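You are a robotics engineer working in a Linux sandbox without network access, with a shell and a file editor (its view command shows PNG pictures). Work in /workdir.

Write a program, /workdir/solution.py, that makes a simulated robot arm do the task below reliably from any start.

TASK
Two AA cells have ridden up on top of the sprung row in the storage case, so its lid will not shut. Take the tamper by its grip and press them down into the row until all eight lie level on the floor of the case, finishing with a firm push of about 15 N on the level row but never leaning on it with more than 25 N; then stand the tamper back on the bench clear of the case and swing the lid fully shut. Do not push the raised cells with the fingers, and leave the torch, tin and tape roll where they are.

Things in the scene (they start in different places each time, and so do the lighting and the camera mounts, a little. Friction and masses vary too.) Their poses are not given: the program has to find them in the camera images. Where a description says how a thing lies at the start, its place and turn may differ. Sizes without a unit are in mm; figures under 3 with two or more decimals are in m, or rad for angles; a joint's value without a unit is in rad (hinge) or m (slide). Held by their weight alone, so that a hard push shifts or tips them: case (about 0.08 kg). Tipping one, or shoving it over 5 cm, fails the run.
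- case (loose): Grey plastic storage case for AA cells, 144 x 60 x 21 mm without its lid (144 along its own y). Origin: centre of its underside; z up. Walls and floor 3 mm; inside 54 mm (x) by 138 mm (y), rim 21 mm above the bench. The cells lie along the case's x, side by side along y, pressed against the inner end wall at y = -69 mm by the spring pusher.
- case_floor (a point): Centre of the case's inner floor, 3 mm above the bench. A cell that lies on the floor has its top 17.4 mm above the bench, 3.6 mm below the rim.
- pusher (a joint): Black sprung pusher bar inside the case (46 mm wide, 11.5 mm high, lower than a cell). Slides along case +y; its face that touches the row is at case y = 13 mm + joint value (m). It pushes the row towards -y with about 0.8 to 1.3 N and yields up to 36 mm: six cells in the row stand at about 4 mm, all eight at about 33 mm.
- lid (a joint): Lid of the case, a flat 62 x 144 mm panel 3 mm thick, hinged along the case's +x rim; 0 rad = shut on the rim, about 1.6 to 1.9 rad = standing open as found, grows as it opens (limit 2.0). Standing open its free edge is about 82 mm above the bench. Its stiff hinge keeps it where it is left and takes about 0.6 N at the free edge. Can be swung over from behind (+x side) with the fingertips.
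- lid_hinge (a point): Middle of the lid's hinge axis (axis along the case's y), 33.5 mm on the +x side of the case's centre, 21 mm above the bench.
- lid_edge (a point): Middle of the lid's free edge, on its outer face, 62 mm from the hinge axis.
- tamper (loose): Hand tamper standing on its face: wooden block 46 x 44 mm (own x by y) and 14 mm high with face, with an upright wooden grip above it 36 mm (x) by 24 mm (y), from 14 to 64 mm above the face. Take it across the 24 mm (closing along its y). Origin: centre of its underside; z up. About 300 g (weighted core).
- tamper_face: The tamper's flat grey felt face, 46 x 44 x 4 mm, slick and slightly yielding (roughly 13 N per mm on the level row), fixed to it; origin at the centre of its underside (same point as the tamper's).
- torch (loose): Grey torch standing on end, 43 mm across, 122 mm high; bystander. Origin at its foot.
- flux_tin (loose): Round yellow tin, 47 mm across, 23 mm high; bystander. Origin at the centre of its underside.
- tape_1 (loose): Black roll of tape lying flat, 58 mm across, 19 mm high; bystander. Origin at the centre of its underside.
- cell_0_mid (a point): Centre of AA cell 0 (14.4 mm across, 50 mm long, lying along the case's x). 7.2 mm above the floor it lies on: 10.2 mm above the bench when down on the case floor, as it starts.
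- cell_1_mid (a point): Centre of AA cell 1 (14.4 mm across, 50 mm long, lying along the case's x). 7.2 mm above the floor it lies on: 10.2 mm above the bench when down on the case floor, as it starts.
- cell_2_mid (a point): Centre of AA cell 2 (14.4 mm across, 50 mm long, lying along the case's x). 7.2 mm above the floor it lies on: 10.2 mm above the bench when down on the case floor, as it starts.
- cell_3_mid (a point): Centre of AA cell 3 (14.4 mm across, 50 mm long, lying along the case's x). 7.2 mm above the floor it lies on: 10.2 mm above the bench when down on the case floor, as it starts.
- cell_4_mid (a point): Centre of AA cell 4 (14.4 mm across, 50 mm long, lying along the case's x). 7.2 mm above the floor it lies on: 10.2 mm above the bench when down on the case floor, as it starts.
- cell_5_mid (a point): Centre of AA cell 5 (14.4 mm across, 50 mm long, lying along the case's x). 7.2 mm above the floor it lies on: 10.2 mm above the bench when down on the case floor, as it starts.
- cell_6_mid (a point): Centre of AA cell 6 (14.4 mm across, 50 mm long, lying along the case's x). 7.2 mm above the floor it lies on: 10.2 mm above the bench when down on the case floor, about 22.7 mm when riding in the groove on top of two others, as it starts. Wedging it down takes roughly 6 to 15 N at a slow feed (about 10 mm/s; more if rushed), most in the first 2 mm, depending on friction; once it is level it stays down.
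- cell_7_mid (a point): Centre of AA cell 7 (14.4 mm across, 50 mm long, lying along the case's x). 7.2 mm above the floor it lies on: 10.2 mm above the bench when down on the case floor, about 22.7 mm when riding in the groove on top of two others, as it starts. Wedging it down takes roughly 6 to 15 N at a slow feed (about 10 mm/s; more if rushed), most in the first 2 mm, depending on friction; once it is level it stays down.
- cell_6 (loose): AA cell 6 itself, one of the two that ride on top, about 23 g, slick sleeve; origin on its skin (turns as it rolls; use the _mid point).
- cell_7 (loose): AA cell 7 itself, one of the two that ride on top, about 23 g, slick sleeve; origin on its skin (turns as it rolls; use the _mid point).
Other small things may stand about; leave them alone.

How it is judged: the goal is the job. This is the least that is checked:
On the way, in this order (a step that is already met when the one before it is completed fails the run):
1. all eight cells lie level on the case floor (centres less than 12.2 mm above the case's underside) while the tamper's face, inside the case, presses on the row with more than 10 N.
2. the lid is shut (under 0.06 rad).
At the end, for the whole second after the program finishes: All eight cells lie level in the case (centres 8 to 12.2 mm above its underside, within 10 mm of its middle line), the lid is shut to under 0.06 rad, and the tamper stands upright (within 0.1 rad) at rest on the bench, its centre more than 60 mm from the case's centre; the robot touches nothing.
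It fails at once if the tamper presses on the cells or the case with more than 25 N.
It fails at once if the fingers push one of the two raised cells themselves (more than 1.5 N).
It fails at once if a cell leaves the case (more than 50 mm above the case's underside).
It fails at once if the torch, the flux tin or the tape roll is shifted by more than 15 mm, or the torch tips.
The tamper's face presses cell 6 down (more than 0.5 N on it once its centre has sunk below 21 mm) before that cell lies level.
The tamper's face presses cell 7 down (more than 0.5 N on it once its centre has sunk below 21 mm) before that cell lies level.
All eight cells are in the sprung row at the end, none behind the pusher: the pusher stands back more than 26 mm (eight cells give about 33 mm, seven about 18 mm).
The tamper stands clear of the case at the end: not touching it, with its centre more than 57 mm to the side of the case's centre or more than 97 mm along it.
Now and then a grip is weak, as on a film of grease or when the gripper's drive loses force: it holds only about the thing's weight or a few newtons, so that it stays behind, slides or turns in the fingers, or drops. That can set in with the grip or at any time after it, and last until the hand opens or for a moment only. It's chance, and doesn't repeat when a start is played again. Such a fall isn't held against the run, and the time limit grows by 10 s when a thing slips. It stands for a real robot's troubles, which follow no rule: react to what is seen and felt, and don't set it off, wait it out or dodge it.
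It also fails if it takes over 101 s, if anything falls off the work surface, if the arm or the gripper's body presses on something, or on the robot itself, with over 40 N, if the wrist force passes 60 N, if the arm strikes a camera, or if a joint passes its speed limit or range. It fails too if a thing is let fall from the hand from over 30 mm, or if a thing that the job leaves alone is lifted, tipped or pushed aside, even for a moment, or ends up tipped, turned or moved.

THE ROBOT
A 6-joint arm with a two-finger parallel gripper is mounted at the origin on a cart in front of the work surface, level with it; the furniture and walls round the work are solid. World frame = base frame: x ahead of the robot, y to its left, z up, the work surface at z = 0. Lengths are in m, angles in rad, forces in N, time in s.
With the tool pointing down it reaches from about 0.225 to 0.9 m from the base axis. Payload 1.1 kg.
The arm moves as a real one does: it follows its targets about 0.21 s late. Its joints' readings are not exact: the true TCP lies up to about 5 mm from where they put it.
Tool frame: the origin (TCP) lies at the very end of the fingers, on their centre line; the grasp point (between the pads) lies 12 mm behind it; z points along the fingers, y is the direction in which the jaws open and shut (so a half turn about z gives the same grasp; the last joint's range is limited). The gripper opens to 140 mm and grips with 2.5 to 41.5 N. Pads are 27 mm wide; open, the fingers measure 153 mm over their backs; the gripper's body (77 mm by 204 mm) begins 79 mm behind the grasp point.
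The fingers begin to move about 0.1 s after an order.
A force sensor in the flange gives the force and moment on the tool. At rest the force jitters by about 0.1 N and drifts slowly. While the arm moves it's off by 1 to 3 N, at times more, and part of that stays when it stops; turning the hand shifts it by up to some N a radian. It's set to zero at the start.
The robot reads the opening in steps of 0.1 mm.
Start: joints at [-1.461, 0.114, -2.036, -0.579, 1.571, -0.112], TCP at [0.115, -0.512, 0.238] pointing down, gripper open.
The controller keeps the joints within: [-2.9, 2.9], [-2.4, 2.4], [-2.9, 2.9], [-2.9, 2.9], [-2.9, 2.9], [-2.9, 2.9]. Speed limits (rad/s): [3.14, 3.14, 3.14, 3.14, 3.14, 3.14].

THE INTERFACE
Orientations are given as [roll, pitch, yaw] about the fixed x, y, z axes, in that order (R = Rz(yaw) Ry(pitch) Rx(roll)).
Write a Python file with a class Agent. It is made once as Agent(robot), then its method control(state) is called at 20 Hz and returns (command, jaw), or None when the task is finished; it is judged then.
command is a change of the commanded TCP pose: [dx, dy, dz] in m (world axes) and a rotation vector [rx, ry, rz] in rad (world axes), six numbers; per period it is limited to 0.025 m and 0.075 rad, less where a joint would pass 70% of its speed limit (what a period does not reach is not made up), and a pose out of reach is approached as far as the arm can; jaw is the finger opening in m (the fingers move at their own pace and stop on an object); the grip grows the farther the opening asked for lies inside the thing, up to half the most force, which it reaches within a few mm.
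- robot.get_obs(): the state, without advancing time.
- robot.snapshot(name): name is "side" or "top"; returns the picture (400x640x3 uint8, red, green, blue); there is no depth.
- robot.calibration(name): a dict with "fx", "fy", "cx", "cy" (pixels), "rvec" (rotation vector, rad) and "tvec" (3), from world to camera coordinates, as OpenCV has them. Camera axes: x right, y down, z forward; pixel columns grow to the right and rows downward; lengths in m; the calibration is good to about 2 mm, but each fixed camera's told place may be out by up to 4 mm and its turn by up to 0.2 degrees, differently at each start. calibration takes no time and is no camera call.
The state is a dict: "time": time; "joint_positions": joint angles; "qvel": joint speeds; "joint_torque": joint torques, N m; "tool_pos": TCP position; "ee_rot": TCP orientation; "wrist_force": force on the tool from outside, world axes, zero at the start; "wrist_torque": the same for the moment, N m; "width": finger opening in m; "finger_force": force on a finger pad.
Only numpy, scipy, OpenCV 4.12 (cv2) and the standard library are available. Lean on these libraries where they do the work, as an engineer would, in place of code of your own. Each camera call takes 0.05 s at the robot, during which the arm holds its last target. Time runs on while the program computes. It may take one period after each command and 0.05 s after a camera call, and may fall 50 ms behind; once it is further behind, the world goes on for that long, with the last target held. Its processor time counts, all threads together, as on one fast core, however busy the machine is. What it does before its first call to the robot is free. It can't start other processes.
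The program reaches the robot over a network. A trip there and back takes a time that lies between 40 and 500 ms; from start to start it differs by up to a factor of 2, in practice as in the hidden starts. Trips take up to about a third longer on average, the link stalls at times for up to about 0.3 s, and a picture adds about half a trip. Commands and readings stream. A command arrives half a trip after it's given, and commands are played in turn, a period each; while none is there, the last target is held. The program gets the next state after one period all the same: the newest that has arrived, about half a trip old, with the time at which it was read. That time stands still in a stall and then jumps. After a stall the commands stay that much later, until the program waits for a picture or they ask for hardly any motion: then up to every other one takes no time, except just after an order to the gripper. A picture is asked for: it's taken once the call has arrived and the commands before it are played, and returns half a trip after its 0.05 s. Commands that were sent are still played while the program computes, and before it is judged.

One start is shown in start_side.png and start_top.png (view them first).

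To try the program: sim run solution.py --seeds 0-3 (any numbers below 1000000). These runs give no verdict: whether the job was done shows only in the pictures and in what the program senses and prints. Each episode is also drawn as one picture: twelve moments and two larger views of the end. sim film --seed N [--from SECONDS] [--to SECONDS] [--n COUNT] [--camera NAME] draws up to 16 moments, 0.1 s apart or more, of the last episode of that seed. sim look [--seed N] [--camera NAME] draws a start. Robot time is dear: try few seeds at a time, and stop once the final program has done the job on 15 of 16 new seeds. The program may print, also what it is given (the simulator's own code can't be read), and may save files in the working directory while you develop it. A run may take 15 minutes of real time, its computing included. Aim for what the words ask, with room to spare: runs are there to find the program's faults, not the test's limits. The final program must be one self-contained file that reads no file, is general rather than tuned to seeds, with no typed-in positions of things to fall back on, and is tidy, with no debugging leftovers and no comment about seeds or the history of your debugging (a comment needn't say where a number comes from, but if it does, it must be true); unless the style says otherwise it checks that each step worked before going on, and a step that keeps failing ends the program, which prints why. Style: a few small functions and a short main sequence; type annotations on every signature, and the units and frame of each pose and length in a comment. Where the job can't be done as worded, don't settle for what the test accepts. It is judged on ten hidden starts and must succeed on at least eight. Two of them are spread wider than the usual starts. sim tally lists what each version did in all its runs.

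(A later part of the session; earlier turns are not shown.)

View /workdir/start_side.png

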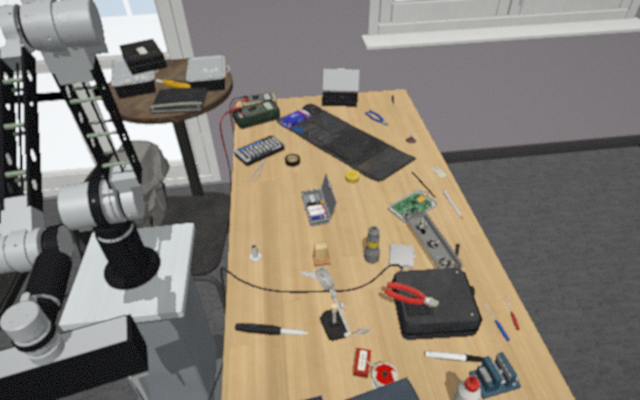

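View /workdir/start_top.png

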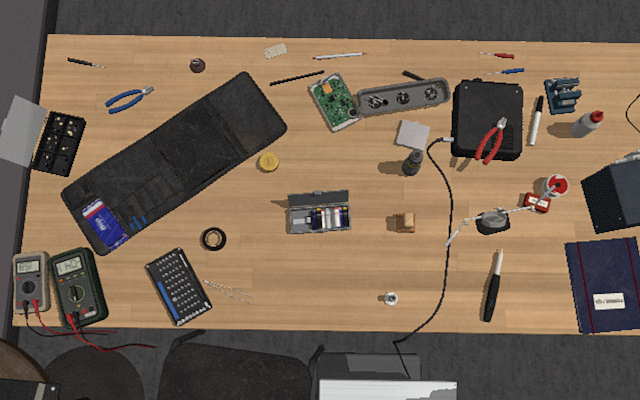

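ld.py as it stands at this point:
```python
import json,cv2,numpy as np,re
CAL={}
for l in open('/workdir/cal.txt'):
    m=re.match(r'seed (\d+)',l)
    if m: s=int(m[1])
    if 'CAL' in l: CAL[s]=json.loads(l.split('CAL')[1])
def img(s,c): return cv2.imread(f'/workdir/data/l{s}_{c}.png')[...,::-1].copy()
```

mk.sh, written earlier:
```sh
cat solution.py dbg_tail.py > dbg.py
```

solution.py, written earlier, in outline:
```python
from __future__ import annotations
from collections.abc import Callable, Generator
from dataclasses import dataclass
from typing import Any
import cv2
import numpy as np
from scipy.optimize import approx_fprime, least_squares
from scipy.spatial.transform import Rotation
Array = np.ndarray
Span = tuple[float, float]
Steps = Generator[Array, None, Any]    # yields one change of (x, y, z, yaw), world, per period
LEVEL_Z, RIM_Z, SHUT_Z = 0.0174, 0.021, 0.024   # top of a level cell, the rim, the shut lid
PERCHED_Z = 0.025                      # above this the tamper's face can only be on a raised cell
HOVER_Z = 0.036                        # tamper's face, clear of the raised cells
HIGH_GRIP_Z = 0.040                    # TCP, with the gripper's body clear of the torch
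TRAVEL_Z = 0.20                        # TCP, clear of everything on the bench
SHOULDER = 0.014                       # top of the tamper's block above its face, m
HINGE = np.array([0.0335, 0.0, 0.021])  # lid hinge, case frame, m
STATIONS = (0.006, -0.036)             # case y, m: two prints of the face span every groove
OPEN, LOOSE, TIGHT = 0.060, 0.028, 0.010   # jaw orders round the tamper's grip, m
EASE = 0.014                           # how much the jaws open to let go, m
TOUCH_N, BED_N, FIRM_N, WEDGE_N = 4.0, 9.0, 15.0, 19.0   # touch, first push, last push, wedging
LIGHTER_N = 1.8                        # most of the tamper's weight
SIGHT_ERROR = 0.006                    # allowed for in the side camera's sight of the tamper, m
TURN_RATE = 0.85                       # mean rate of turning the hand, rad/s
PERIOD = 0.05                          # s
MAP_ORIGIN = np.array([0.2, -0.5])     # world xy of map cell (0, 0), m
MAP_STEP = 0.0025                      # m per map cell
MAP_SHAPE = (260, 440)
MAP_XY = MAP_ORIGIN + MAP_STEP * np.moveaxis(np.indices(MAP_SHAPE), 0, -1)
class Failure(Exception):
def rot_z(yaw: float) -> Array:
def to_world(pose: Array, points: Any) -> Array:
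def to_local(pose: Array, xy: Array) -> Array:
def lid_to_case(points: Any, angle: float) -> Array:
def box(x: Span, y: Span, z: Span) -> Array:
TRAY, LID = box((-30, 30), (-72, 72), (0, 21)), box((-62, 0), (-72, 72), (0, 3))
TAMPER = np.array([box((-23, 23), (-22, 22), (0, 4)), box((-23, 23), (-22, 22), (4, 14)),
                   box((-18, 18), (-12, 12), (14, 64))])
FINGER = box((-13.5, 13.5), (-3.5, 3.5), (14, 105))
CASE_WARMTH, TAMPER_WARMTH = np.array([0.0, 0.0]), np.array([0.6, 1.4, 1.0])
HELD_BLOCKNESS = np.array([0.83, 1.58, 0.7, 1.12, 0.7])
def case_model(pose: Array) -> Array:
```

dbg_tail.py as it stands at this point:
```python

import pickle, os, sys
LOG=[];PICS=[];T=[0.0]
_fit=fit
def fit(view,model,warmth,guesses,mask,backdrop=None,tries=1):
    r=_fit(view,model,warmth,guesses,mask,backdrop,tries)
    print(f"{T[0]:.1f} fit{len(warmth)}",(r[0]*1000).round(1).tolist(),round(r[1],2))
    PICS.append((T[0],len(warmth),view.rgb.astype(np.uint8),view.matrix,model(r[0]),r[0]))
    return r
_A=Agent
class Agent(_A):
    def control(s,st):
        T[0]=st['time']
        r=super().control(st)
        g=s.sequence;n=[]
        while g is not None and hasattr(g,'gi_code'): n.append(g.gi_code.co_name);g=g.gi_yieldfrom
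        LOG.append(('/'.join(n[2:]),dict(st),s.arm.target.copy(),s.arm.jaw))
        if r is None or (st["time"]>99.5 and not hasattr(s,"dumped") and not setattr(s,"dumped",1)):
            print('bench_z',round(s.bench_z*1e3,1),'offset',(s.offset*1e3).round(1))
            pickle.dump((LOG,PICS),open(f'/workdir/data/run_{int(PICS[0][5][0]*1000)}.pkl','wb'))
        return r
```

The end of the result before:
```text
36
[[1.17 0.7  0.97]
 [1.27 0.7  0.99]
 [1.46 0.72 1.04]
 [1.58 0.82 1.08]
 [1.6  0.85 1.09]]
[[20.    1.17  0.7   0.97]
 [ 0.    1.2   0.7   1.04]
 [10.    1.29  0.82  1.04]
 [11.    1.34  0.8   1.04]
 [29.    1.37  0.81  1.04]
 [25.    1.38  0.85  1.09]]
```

```bash
cd /workdir && cat > rv.py <<'E'
from ld import *
import solution as S,cv2
class R:
    def __init__(s,k): s.k=k
    def snapshot(s,n): return img(s.k,n)
    def calibration(s,n): return CAL.get(s.k,CAL[0])[n]
o=[]
for s in (20,0,10,11,29,25):
    sc=S.survey(R(s));v=sc.side;c=v.project(np.r_[sc.tamper[:2],0.02]).round().astype(int)
    f=lambda a:cv2.resize(a[c[1]-25:c[1]+25,c[0]-25:c[0]+25].astype(np.uint8),None,fx=4,fy=4)
    o.append(np.vstack([f(v.rgb[...,::-1]),f(np.dstack([(v.blockness-.7)*250]*3))]))
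cv2.imwrite('z.png',np.hstack(o))
E
python rv.py; sed -i 's/def fit(view,model,warmth,guesses,mask,backdrop=None,tries=1)/def fit(view,model,warmth,guesses,mask,backdrop=None,tries=1)/' dbg_tail.py; sh mk.sh; sim run dbg.py --seeds 1003
```

View /workdir/z.png

```text
seed 1003: ran (62.65 s, 1.12 s of it while the program computed)
  peaks (forces smoothed over 0.04 s; joint_speed as a share of its limit): {'wrist_N': 16.3, 'joint_speed': 0.44}
  printed:
    0.0 fit2 [485.6, 199.4, 124.9, 1696.6] 0.1
    0.0 fit3 [547.4, -117.2, 1145.7] 0.09
    0.0 fit2 [479.8, 202.2] 0.11
    17.4 fit5 [2.1, -3.0] 0.13
    19.2 fit5 [-0.6, 0.4] 0.14
    21.9 fit5 [1.3, -0.9] 0.11
    Pushed with 11.8 N, -0.7 mm from the level row
    29.4 fit5 [0.5, -0.2] 0.11
    31.5 fit5 [0.7, -1.0] 0.1
    Pushed with 14.9 N, -0.8 mm from the level row
    40.4 fit5 [-0.1, -0.6] 0.11
    43.2 fit5 [-0.4, -0.2] 0.13
    50.3 fit2 [485.6, 199.3, 125.2, 1696.4] 0.1
    50.3 fit3 [410.7, 184.3, 1697.7] 0.05
    50.3 fit2 [480.0, 202.0] 0.08
    Lid pressed -0.6 mm from its shut height
    Done: cells level, tamper parked, lid shut
    bench_z -1.1 offset [3.7 0.2]
seed 1003 drawn, picture: /workdir/pics/film_79_1003.png
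1 run
```

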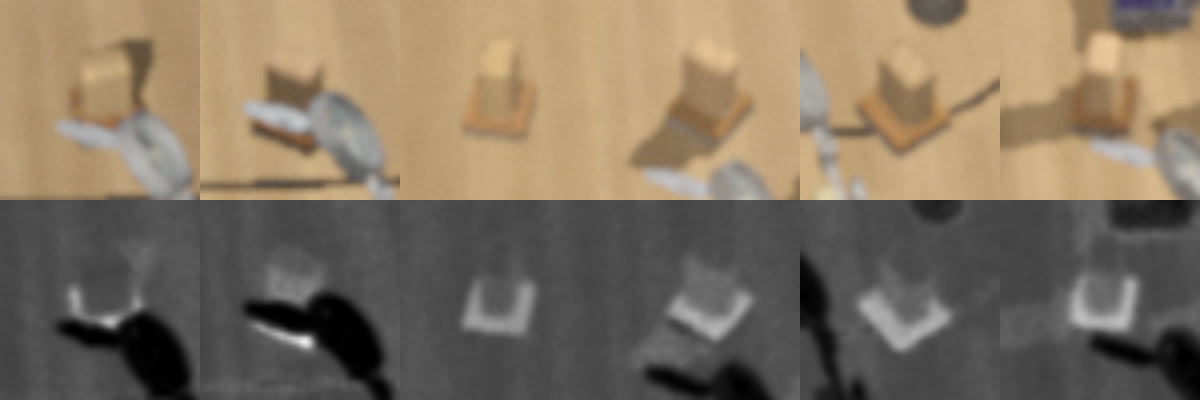

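```bash
cd /workdir && sim run solution.py --seeds 2000-2003; sim run solution.py --seeds 2004-2007
```

```text
seed 2000: ran (64.15 s, 1.23 s of it while the program computed)
  peaks (forces smoothed over 0.04 s; joint_speed as a share of its limit): {'wrist_N': 13.08, 'joint_speed': 0.4}
  printed:
    Pushed with 11.2 N, -0.6 mm from the level row
    Pushed with 15.0 N, -0.7 mm from the level row
    Lid pressed -0.6 mm from its shut height
    Done: cells level, tamper parked, lid shut
seed 2001: ran (63.5 s, 1.19 s of it while the program computed)
  peaks (forces smoothed over 0.04 s; joint_speed as a share of its limit): {'wrist_N': 11.59, 'joint_speed': 0.37}
  printed:
    Pushed with 10.7 N, -0.6 mm from the level row
    Pushed with 14.7 N, -0.7 mm from the level row
    Lid pressed -0.6 mm from its shut height
    Done: cells level, tamper parked, lid shut
seed 2002: ran (63.96 s, 1.2 s of it while the program computed)
  peaks (forces smoothed over 0.04 s; joint_speed as a share of its limit): {'wrist_N': 12.82, 'joint_speed': 0.42}
  printed:
    Pushed with 10.3 N, -0.6 mm from the level row
    Pushed with 14.8 N, -0.6 mm from the level row
    Lid pressed -0.6 mm from its shut height
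    Done: cells level, tamper parked, lid shut
seed 2003: ran (62.93 s, 1.23 s of it while the program computed)
  peaks (forces smoothed over 0.04 s; joint_speed as a share of its limit): {'wrist_N': 14.46, 'joint_speed': 0.36}
  printed:
    Pushed with 10.4 N, -0.7 mm from the level row
    Pushed with 15.8 N, -0.8 mm from the level row
    Lid pressed -0.7 mm from its shut height
    Done: cells level, tamper parked, lid shut
seed 2000 drawn, picture: /workdir/pics/film_83_2000.png
seed 2001 drawn, picture: /workdir/pics/film_83_2001.png
seed 2002 drawn, picture: /workdir/pics/film_83_2002.png
seed 2003 drawn, picture: /workdir/pics/film_83_2003.png
4 run
seed 2004: ran (83.2 s, 1.18 s of it while the program computed)
  peaks (forces smoothed over 0.04 s; joint_speed as a share of its limit): {'wrist_N': 15.35, 'joint_speed': 0.41}
  printed:
    Pushed with 9.5 N, -0.7 mm from the level row
    The tamper is slipping; gripping it again
    Pushed with 18.3 N, +12.3 mm from the level row
    Pushed with 14.8 N, -0.8 mm from the level row
    Lid pressed -0.6 mm from its shut height
    Done: cells level, tamper parked, lid shut
seed 2005: ran (63.1 s, 1.2 s of it while the program computed)
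  peaks (forces smoothed over 0.04 s; joint_speed as a share of its limit): {'wrist_N': 17.76, 'joint_speed': 0.43}
  printed:
    Pushed with 11.9 N, -0.7 mm from the level row
    Pushed with 15.1 N, -0.8 mm from the level row
    Lid pressed -0.7 mm from its shut height
    Done: cells level, tamper parked, lid shut
seed 2006: ran (60.97 s, 1.21 s of it while the program computed)
  peaks (forces smoothed over 0.04 s; joint_speed as a share of its limit): {'wrist_N': 14.66, 'joint_speed': 0.42}
  printed:
    Pushed with 10.6 N, -0.6 mm from the level row
    Pushed with 14.7 N, -0.7 mm from the level row
    Lid pressed -0.5 mm from its shut height
    Done: cells level, tamper parked, lid shut
seed 2007: ran (65.45 s, 1.18 s of it while the program computed)
  peaks (forces smoothed over 0.04 s; joint_speed as a share of its limit): {'wrist_N': 12.69, 'joint_speed': 0.44}
  printed:
    Weak grip, 18.2 N; gripping afresh
    Pushed with 10.2 N, -0.6 mm from the level row
    Pushed with 15.7 N, -0.7 mm from the level row
    Lid pressed -0.6 mm from its shut height
    Done: cells level, tamper parked, lid shut
seed 2004 drawn, picture: /workdir/pics/film_87_2004.png
seed 2005 drawn, picture: /workdir/pics/film_87_2005.png
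seed 2006 drawn, picture: /workdir/pics/film_87_2006.png
seed 2007 drawn, picture: /workdir/pics/film_87_2007.png
4 run
```

```bash
cd /workdir && sim film --seed 2004 --from 26 --to 62 --n 16 --camera side; cp $(ls -t pics/part_*_2004.png | head -1) z2.png
```

View /workdir/pics/film_87_2004.png

```text
picture: /workdir/pics/part_66_2004.png
```

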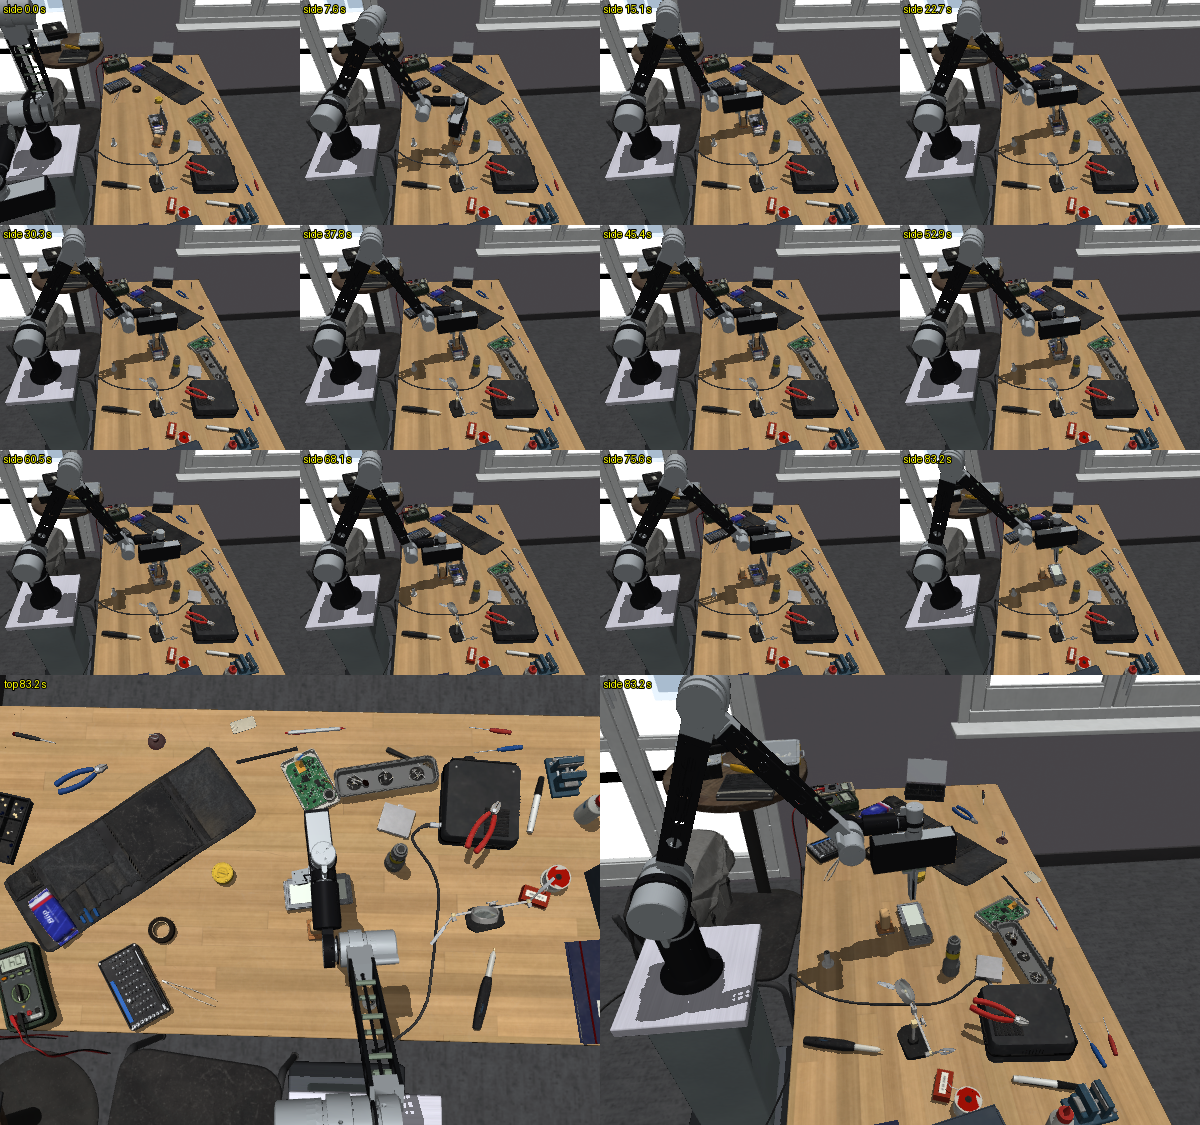

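```bash
cd /workdir && sim run solution.py --seeds 2008-2011; sim run solution.py --seeds 2012-2015; sim tally | tail -5
```

```text
seed 2008: ran (71.07 s, 1.18 s of it while the program computed)
  peaks (forces smoothed over 0.04 s; joint_speed as a share of its limit): {'wrist_N': 11.9, 'joint_speed': 0.46}
  printed:
    Weak grip, 9.1 N; gripping afresh
    Weak grip, 8.5 N; gripping afresh
    Pushed with 10.8 N, -0.6 mm from the level row
    Pushed with 14.8 N, -0.7 mm from the level row
    Lid pressed -0.6 mm from its shut height
    Done: cells level, tamper parked, lid shut
seed 2009: ran (77.38 s, 1.19 s of it while the program computed)
  peaks (forces smoothed over 0.04 s; joint_speed as a share of its limit): {'wrist_N': 11.93, 'joint_speed': 0.42}
  printed:
    The tamper is slipping; gripping it again
    Pushed with 10.3 N, -0.6 mm from the level row
    Pushed with 14.6 N, -0.6 mm from the level row
    Lid pressed -0.5 mm from its shut height
    Done: cells level, tamper parked, lid shut
seed 2010: ran (70.3 s, 1.2 s of it while the program computed)
  peaks (forces smoothed over 0.04 s; joint_speed as a share of its limit): {'wrist_N': 11.2, 'joint_speed': 0.39}
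  printed:
    Pushed with 11.1 N, +3.2 mm from the level row
    Pushed with 10.7 N, -0.7 mm from the level row
    Pushed with 14.8 N, -0.7 mm from the level row
    Lid pressed -0.5 mm from its shut height
    Done: cells level, tamper parked, lid shut
seed 2011: ran (63.52 s, 1.18 s of it while the program computed)
  peaks (forces smoothed over 0.04 s; joint_speed as a share of its limit): {'wrist_N': 11.92, 'joint_speed': 0.4}
  printed:
    Pushed with 10.2 N, -0.6 mm from the level row
    Pushed with 14.9 N, -0.7 mm from the level row
    Lid pressed -0.6 mm from its shut height
    Done: cells level, tamper parked, lid shut
seed 2008 drawn, picture: /workdir/pics/film_91_2008.png
seed 2009 drawn, picture: /workdir/pics/film_91_2009.png
seed 2010 drawn, picture: /workdir/pics/film_91_2010.png
seed 2011 drawn, picture: /workdir/pics/film_91_2011.png
4 run
seed 2012: ran (61.78 s, 1.22 s of it while the program computed)
  peaks (forces smoothed over 0.04 s; joint_speed as a share of its limit): {'wrist_N': 14.75, 'joint_speed': 0.35}
  printed:
    Pushed with 11.6 N, -0.7 mm from the level row
    Pushed with 14.4 N, -0.7 mm from the level row
    Lid pressed -0.6 mm from its shut height
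    Done: cells level, tamper parked, lid shut
seed 2013: ran (66.88 s, 1.15 s of it while the program computed)
  peaks (forces smoothed over 0.04 s; joint_speed as a share of its limit): {'wrist_N': 13.45, 'joint_speed': 0.43}
  printed:
    Weak grip, 6.7 N; gripping afresh
    Pushed with 10.2 N, -0.6 mm from the level row
    Pushed with 14.7 N, -0.7 mm from the level row
    Lid pressed -0.6 mm from its shut height
    Done: cells level, tamper parked, lid shut
seed 2014: ran (62.08 s, 1.18 s of it while the program computed)
  peaks (forces smoothed over 0.04 s; joint_speed as a share of its limit): {'wrist_N': 13.22, 'joint_speed': 0.41}
  printed:
    Pushed with 10.5 N, -0.7 mm from the level row
    Pushed with 14.5 N, -0.7 mm from the level row
    Lid pressed -0.6 mm from its shut height
    Done: cells level, tamper parked, lid shut
seed 2015: ran (61.41 s, 1.19 s of it while the program computed)
  peaks (forces smoothed over 0.04 s; joint_speed as a share of its limit): {'wrist_N': 12.53, 'joint_speed': 0.5}
  printed:
    Pushed with 9.8 N, -0.6 mm from the level row
    Pushed with 14.6 N, -0.7 mm from the level row
    Lid pressed -0.6 mm from its shut height
    Done: cells level, tamper parked, lid shut
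seed 2012 drawn, picture: /workdir/pics/film_95_2012.png
seed 2013 drawn, picture: /workdir/pics/film_95_2013.png
seed 2014 drawn, picture: /workdir/pics/film_95_2014.png
seed 2015 drawn, picture: /workdir/pics/film_95_2015.png
4 run
version 22, solution.py: 8 runs, on seeds 1000-1007; peak wrist force 42 N, highest fall 1 mm, largest shift of a thing to be left alone 0 mm
version 23, inj1003.py: 1 runs, on seeds 1003; peak wrist force 16 N, highest fall 1 mm, largest shift of a thing to be left alone 0 mm
version 24, inj26.py: 1 runs, on seeds 26; peak wrist force 13 N, highest fall 0 mm, largest shift of a thing to be left alone 0 mm
version 25, dbg.py: 1 runs, on seeds 1003; peak wrist force 16 N, highest fall 0 mm, largest shift of a thing to be left alone 0 mm
version 26, solution.py as it stands: 16 runs, on seeds 2000-2015; peak wrist force 18 N, highest fall 0 mm, largest shift of a thing to be left alone 0 mm
```

```bash
cd /workdir && python - <<'E'
import cv2,glob,numpy as np
o=[]
for s in range(2000,2016):
    im=cv2.imread(glob.glob(f'pics/film_*_{s}.png')[0])[675+150:675+350,600+200:600+400]
    im=cv2.resize(im,None,fx=2,fy=2,interpolation=cv2.INTER_CUBIC);cv2.putText(im,str(s),(4,22),0,.7,(0,255,255),2);o.append(im)
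cv2.imwrite('z.png',np.vstack([np.hstack(o[i:i+4]) for i in range(0,16,4)]))
E
python -m pyflakes solution.py; awk 'length>112' solution.py; grep -n -i -E "seed|debug|open\(|pickle" solution.py; wc -l solution.py; diff v22.py solution.py
```

View /workdir/z.png

```text
745 solution.py
28a29
> PERCHED_Z = 0.025                      # above this the tamper's face can only be on a raised cell
83c84
< # A model is a stack of boxes, back to front, with the warmth (see View) expected of each.
---
> # A model is a stack of boxes, back to front, with the colour cue (see View) expected of each.
89c90
< HELD_WARMTH = np.array([0.6, 1.5, 0.0, 1.0, 0.0])
---
> HELD_BLOCKNESS = np.array([0.83, 1.58, 0.7, 1.12, 0.7])
128c129,132
<         self.redness = redness - np.median(self.birds_eye(redness, 0.0)[wood])  # bench 0
---
>         bench_redness = np.median(self.birds_eye(redness, 0.0)[wood])
>         self.redness = redness - bench_redness                                  # bench 0
>         # Stresses the tamper's block (1.6) over the bench (1), brownish cells and grey (0.7).
>         self.blockness = np.interp(redness / bench_redness, [0, 1, 2.4], [0.7, 1, 1.7])
163,164c167,168
< def fit(view: View, model: Callable[[Array], Array], warmth: Array, guesses: Any, mask: Array,
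<         backdrop: Array | None = None, tries: int = 1) -> tuple[Array, float]:
---
> def fit(view: View, model: Callable[[Array], Array], shades: Array, guesses: Any, mask: Array,
>         before: View | None = None, tries: int = 1) -> tuple[Array, float]:
166c170,171
<     guesses. Returns the parameters and the share of the backdrop's misfit that is left."""
---
>     guesses: by warmth against bare bench, or by blockness against the view from before.
>     Returns the parameters and the share of the backdrop's misfit that is left."""
169,170c174,175
<     seen = np.clip(view.warmth[mask], 0, 1.7)
<     behind = np.ones(len(seen)) if backdrop is None else np.clip(backdrop[mask], 0, 1.05)
---
>     seen = view.blockness[mask] if before else np.clip(view.warmth[mask], 0, 1.7)
>     behind = np.minimum(before.blockness[mask], 1.05) if before else np.ones(len(seen))
176,178c181,183
<         error = seen - cover @ np.append(warmth, 1)
<         # The lighting shifts each part's warmth a little.
<         return error - cover @ np.linalg.solve(cover.T @ cover + 8 * np.eye(len(warmth) + 1), cover.T @ error)
---
>         error = seen - cover @ np.append(shades, 1)
>         # The lighting shifts each part's shade a little.
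>         return error - cover @ np.linalg.solve(cover.T @ cover + 8 * np.eye(len(shades) + 1), cover.T @ error)
546a552,553
>         if (np.abs(to_local(self.scene.case, pose[:2])) < (0.035, 0.075)).all():
>             raise Failure("the tamper lies in the case, where the open fingers cannot get round it")
622c629
<         shift, left = fit(side, model, HELD_WARMTH, shifts, mask, self.scene.side.warmth, tries=2)
---
>         shift, left = fit(side, model, HELD_BLOCKNESS, shifts, mask, self.scene.side, tries=2)
630a638,645
>     def place(self) -> Array:
>         """Case xy (m) of the held tamper."""
>         return to_local(self.scene.case_by_side, self.arm.target[:2] - self.offset)
> 
>     def target_over(self, x: float, y: float) -> Array:
>         """The arm's present target, shifted so that the held tamper is over case (x, y) (m)."""
>         return np.r_[to_world(self.scene.case_by_side, [x, y, 0])[:2] + self.offset, self.arm.target[2:]]
> 
638c653,657
<             yield from arm.touch()
---
>             face_z = (yield from arm.touch()) - self.bench_z - SHOULDER
>             if face_z > PERCHED_Z and (np.abs(self.place()) < (0.03, 0.05)).all():
>                 # It would topple off a raised cell if let go; the fingertips on its block can still press.
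>                 yield from arm.move(self.target_over(0.0, self.place()[1]) + [0, 0, 0.002, 0], 0.02)
>                 yield from self.push(BED_N)
658,659c677
<         arm, arrived = self.arm, False
<         goal = np.r_[to_world(self.scene.case_by_side, [x, y, 0])[:2] + self.offset, arm.target[2:]]
---
>         arm, arrived, goal = self.arm, False, self.target_over(x, y)
674c692
<         if not (yield from arm.feed(WEDGE_N, 0.005, face + RIM_Z + 0.004, zero)):
---
>         if not (yield from arm.feed(WEDGE_N, 0.005, face + PERCHED_Z, zero)):
687d704
<             outside = np.any(np.abs(to_local(self.scene.case, self.arm.target[:2])) > (0.04, 0.08))
689c706
<                 if outside:
---
>                 if (np.abs(self.place()) > (0.008, 0.05)).any():     # it came down outside the row
```

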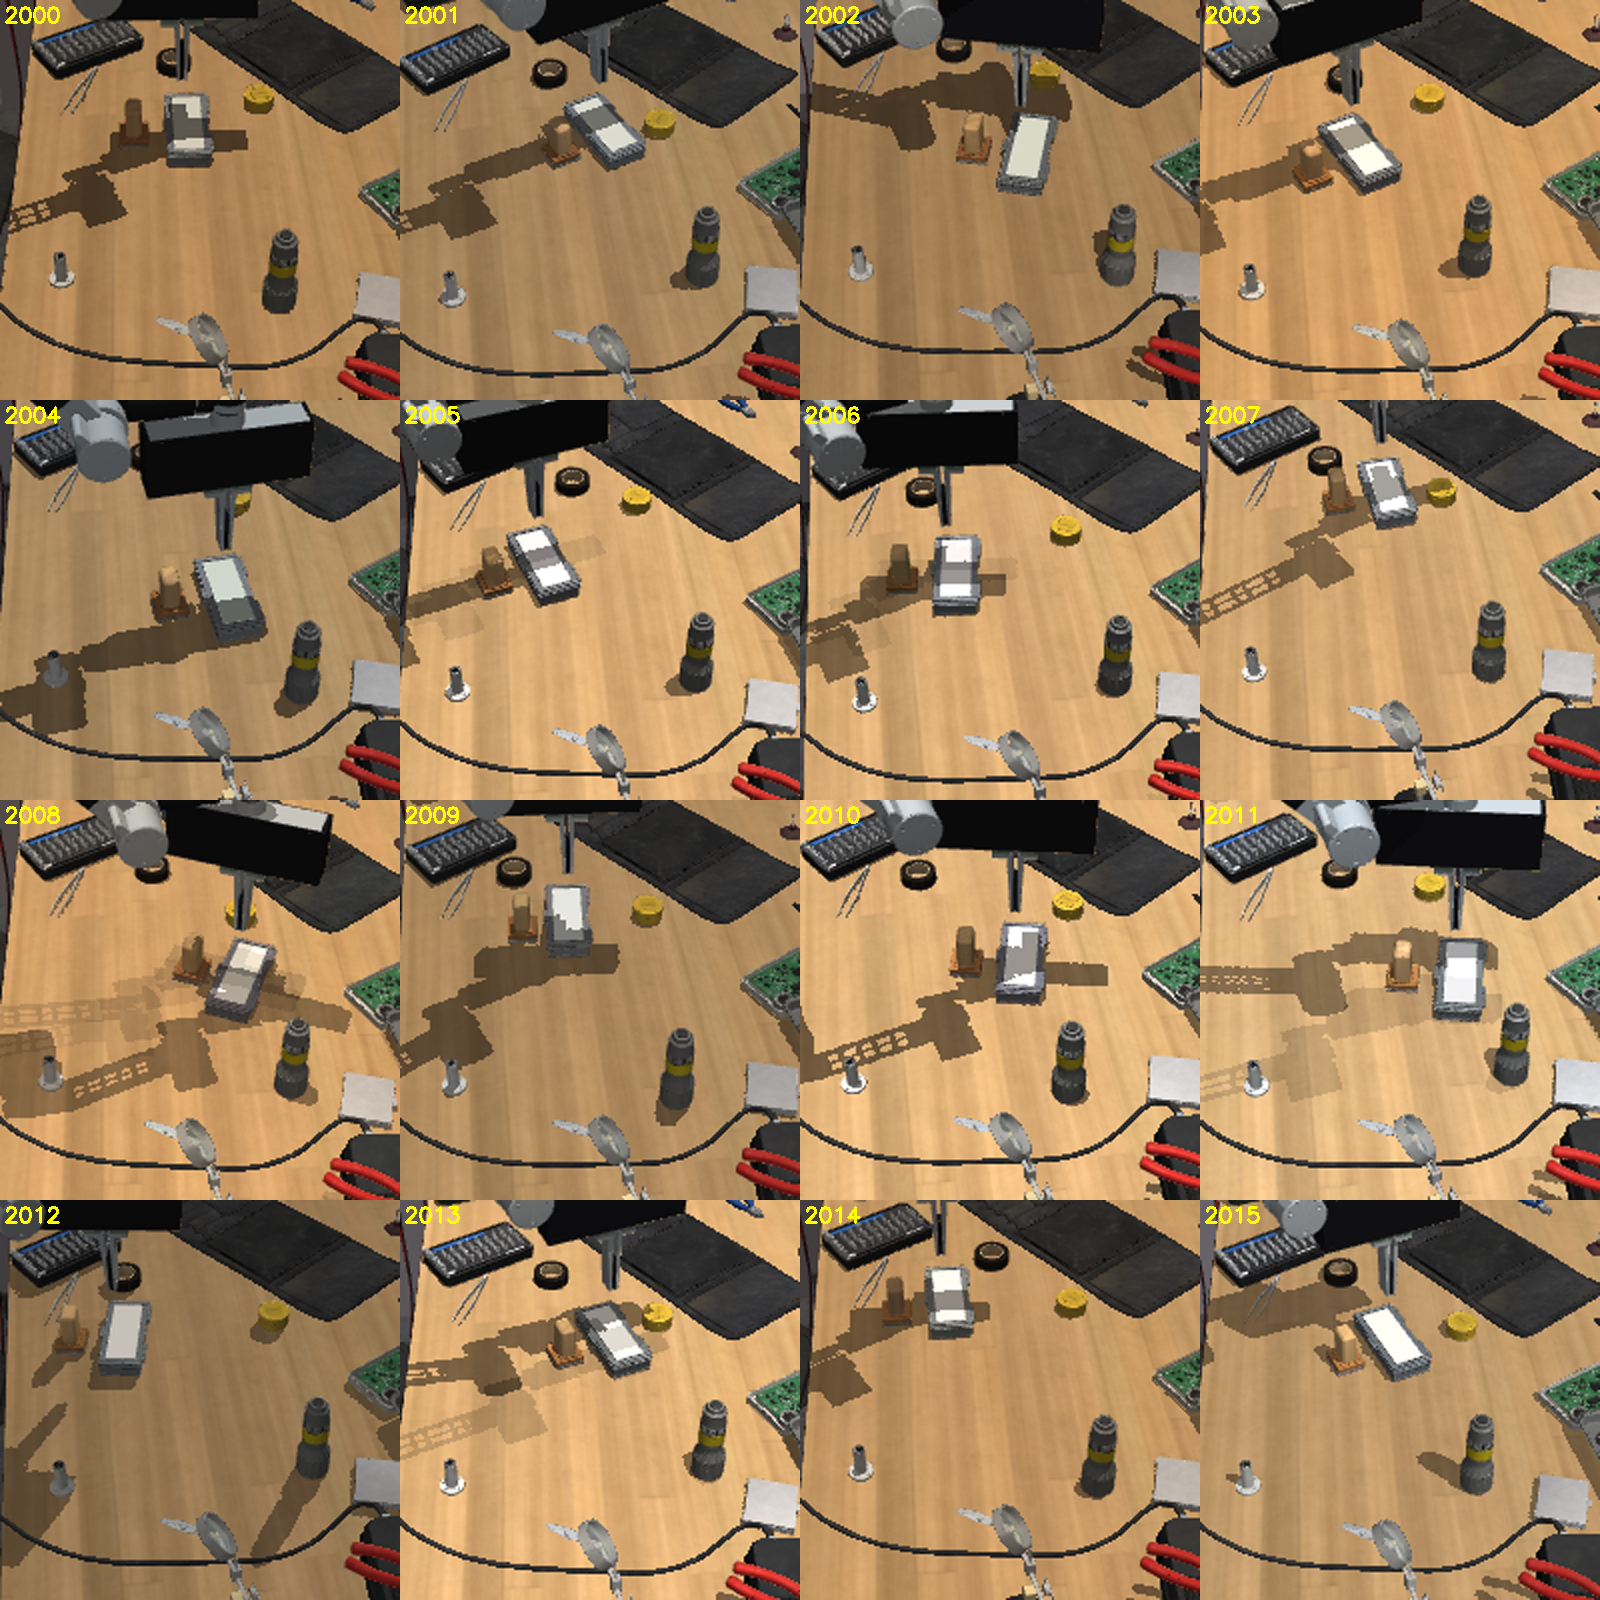

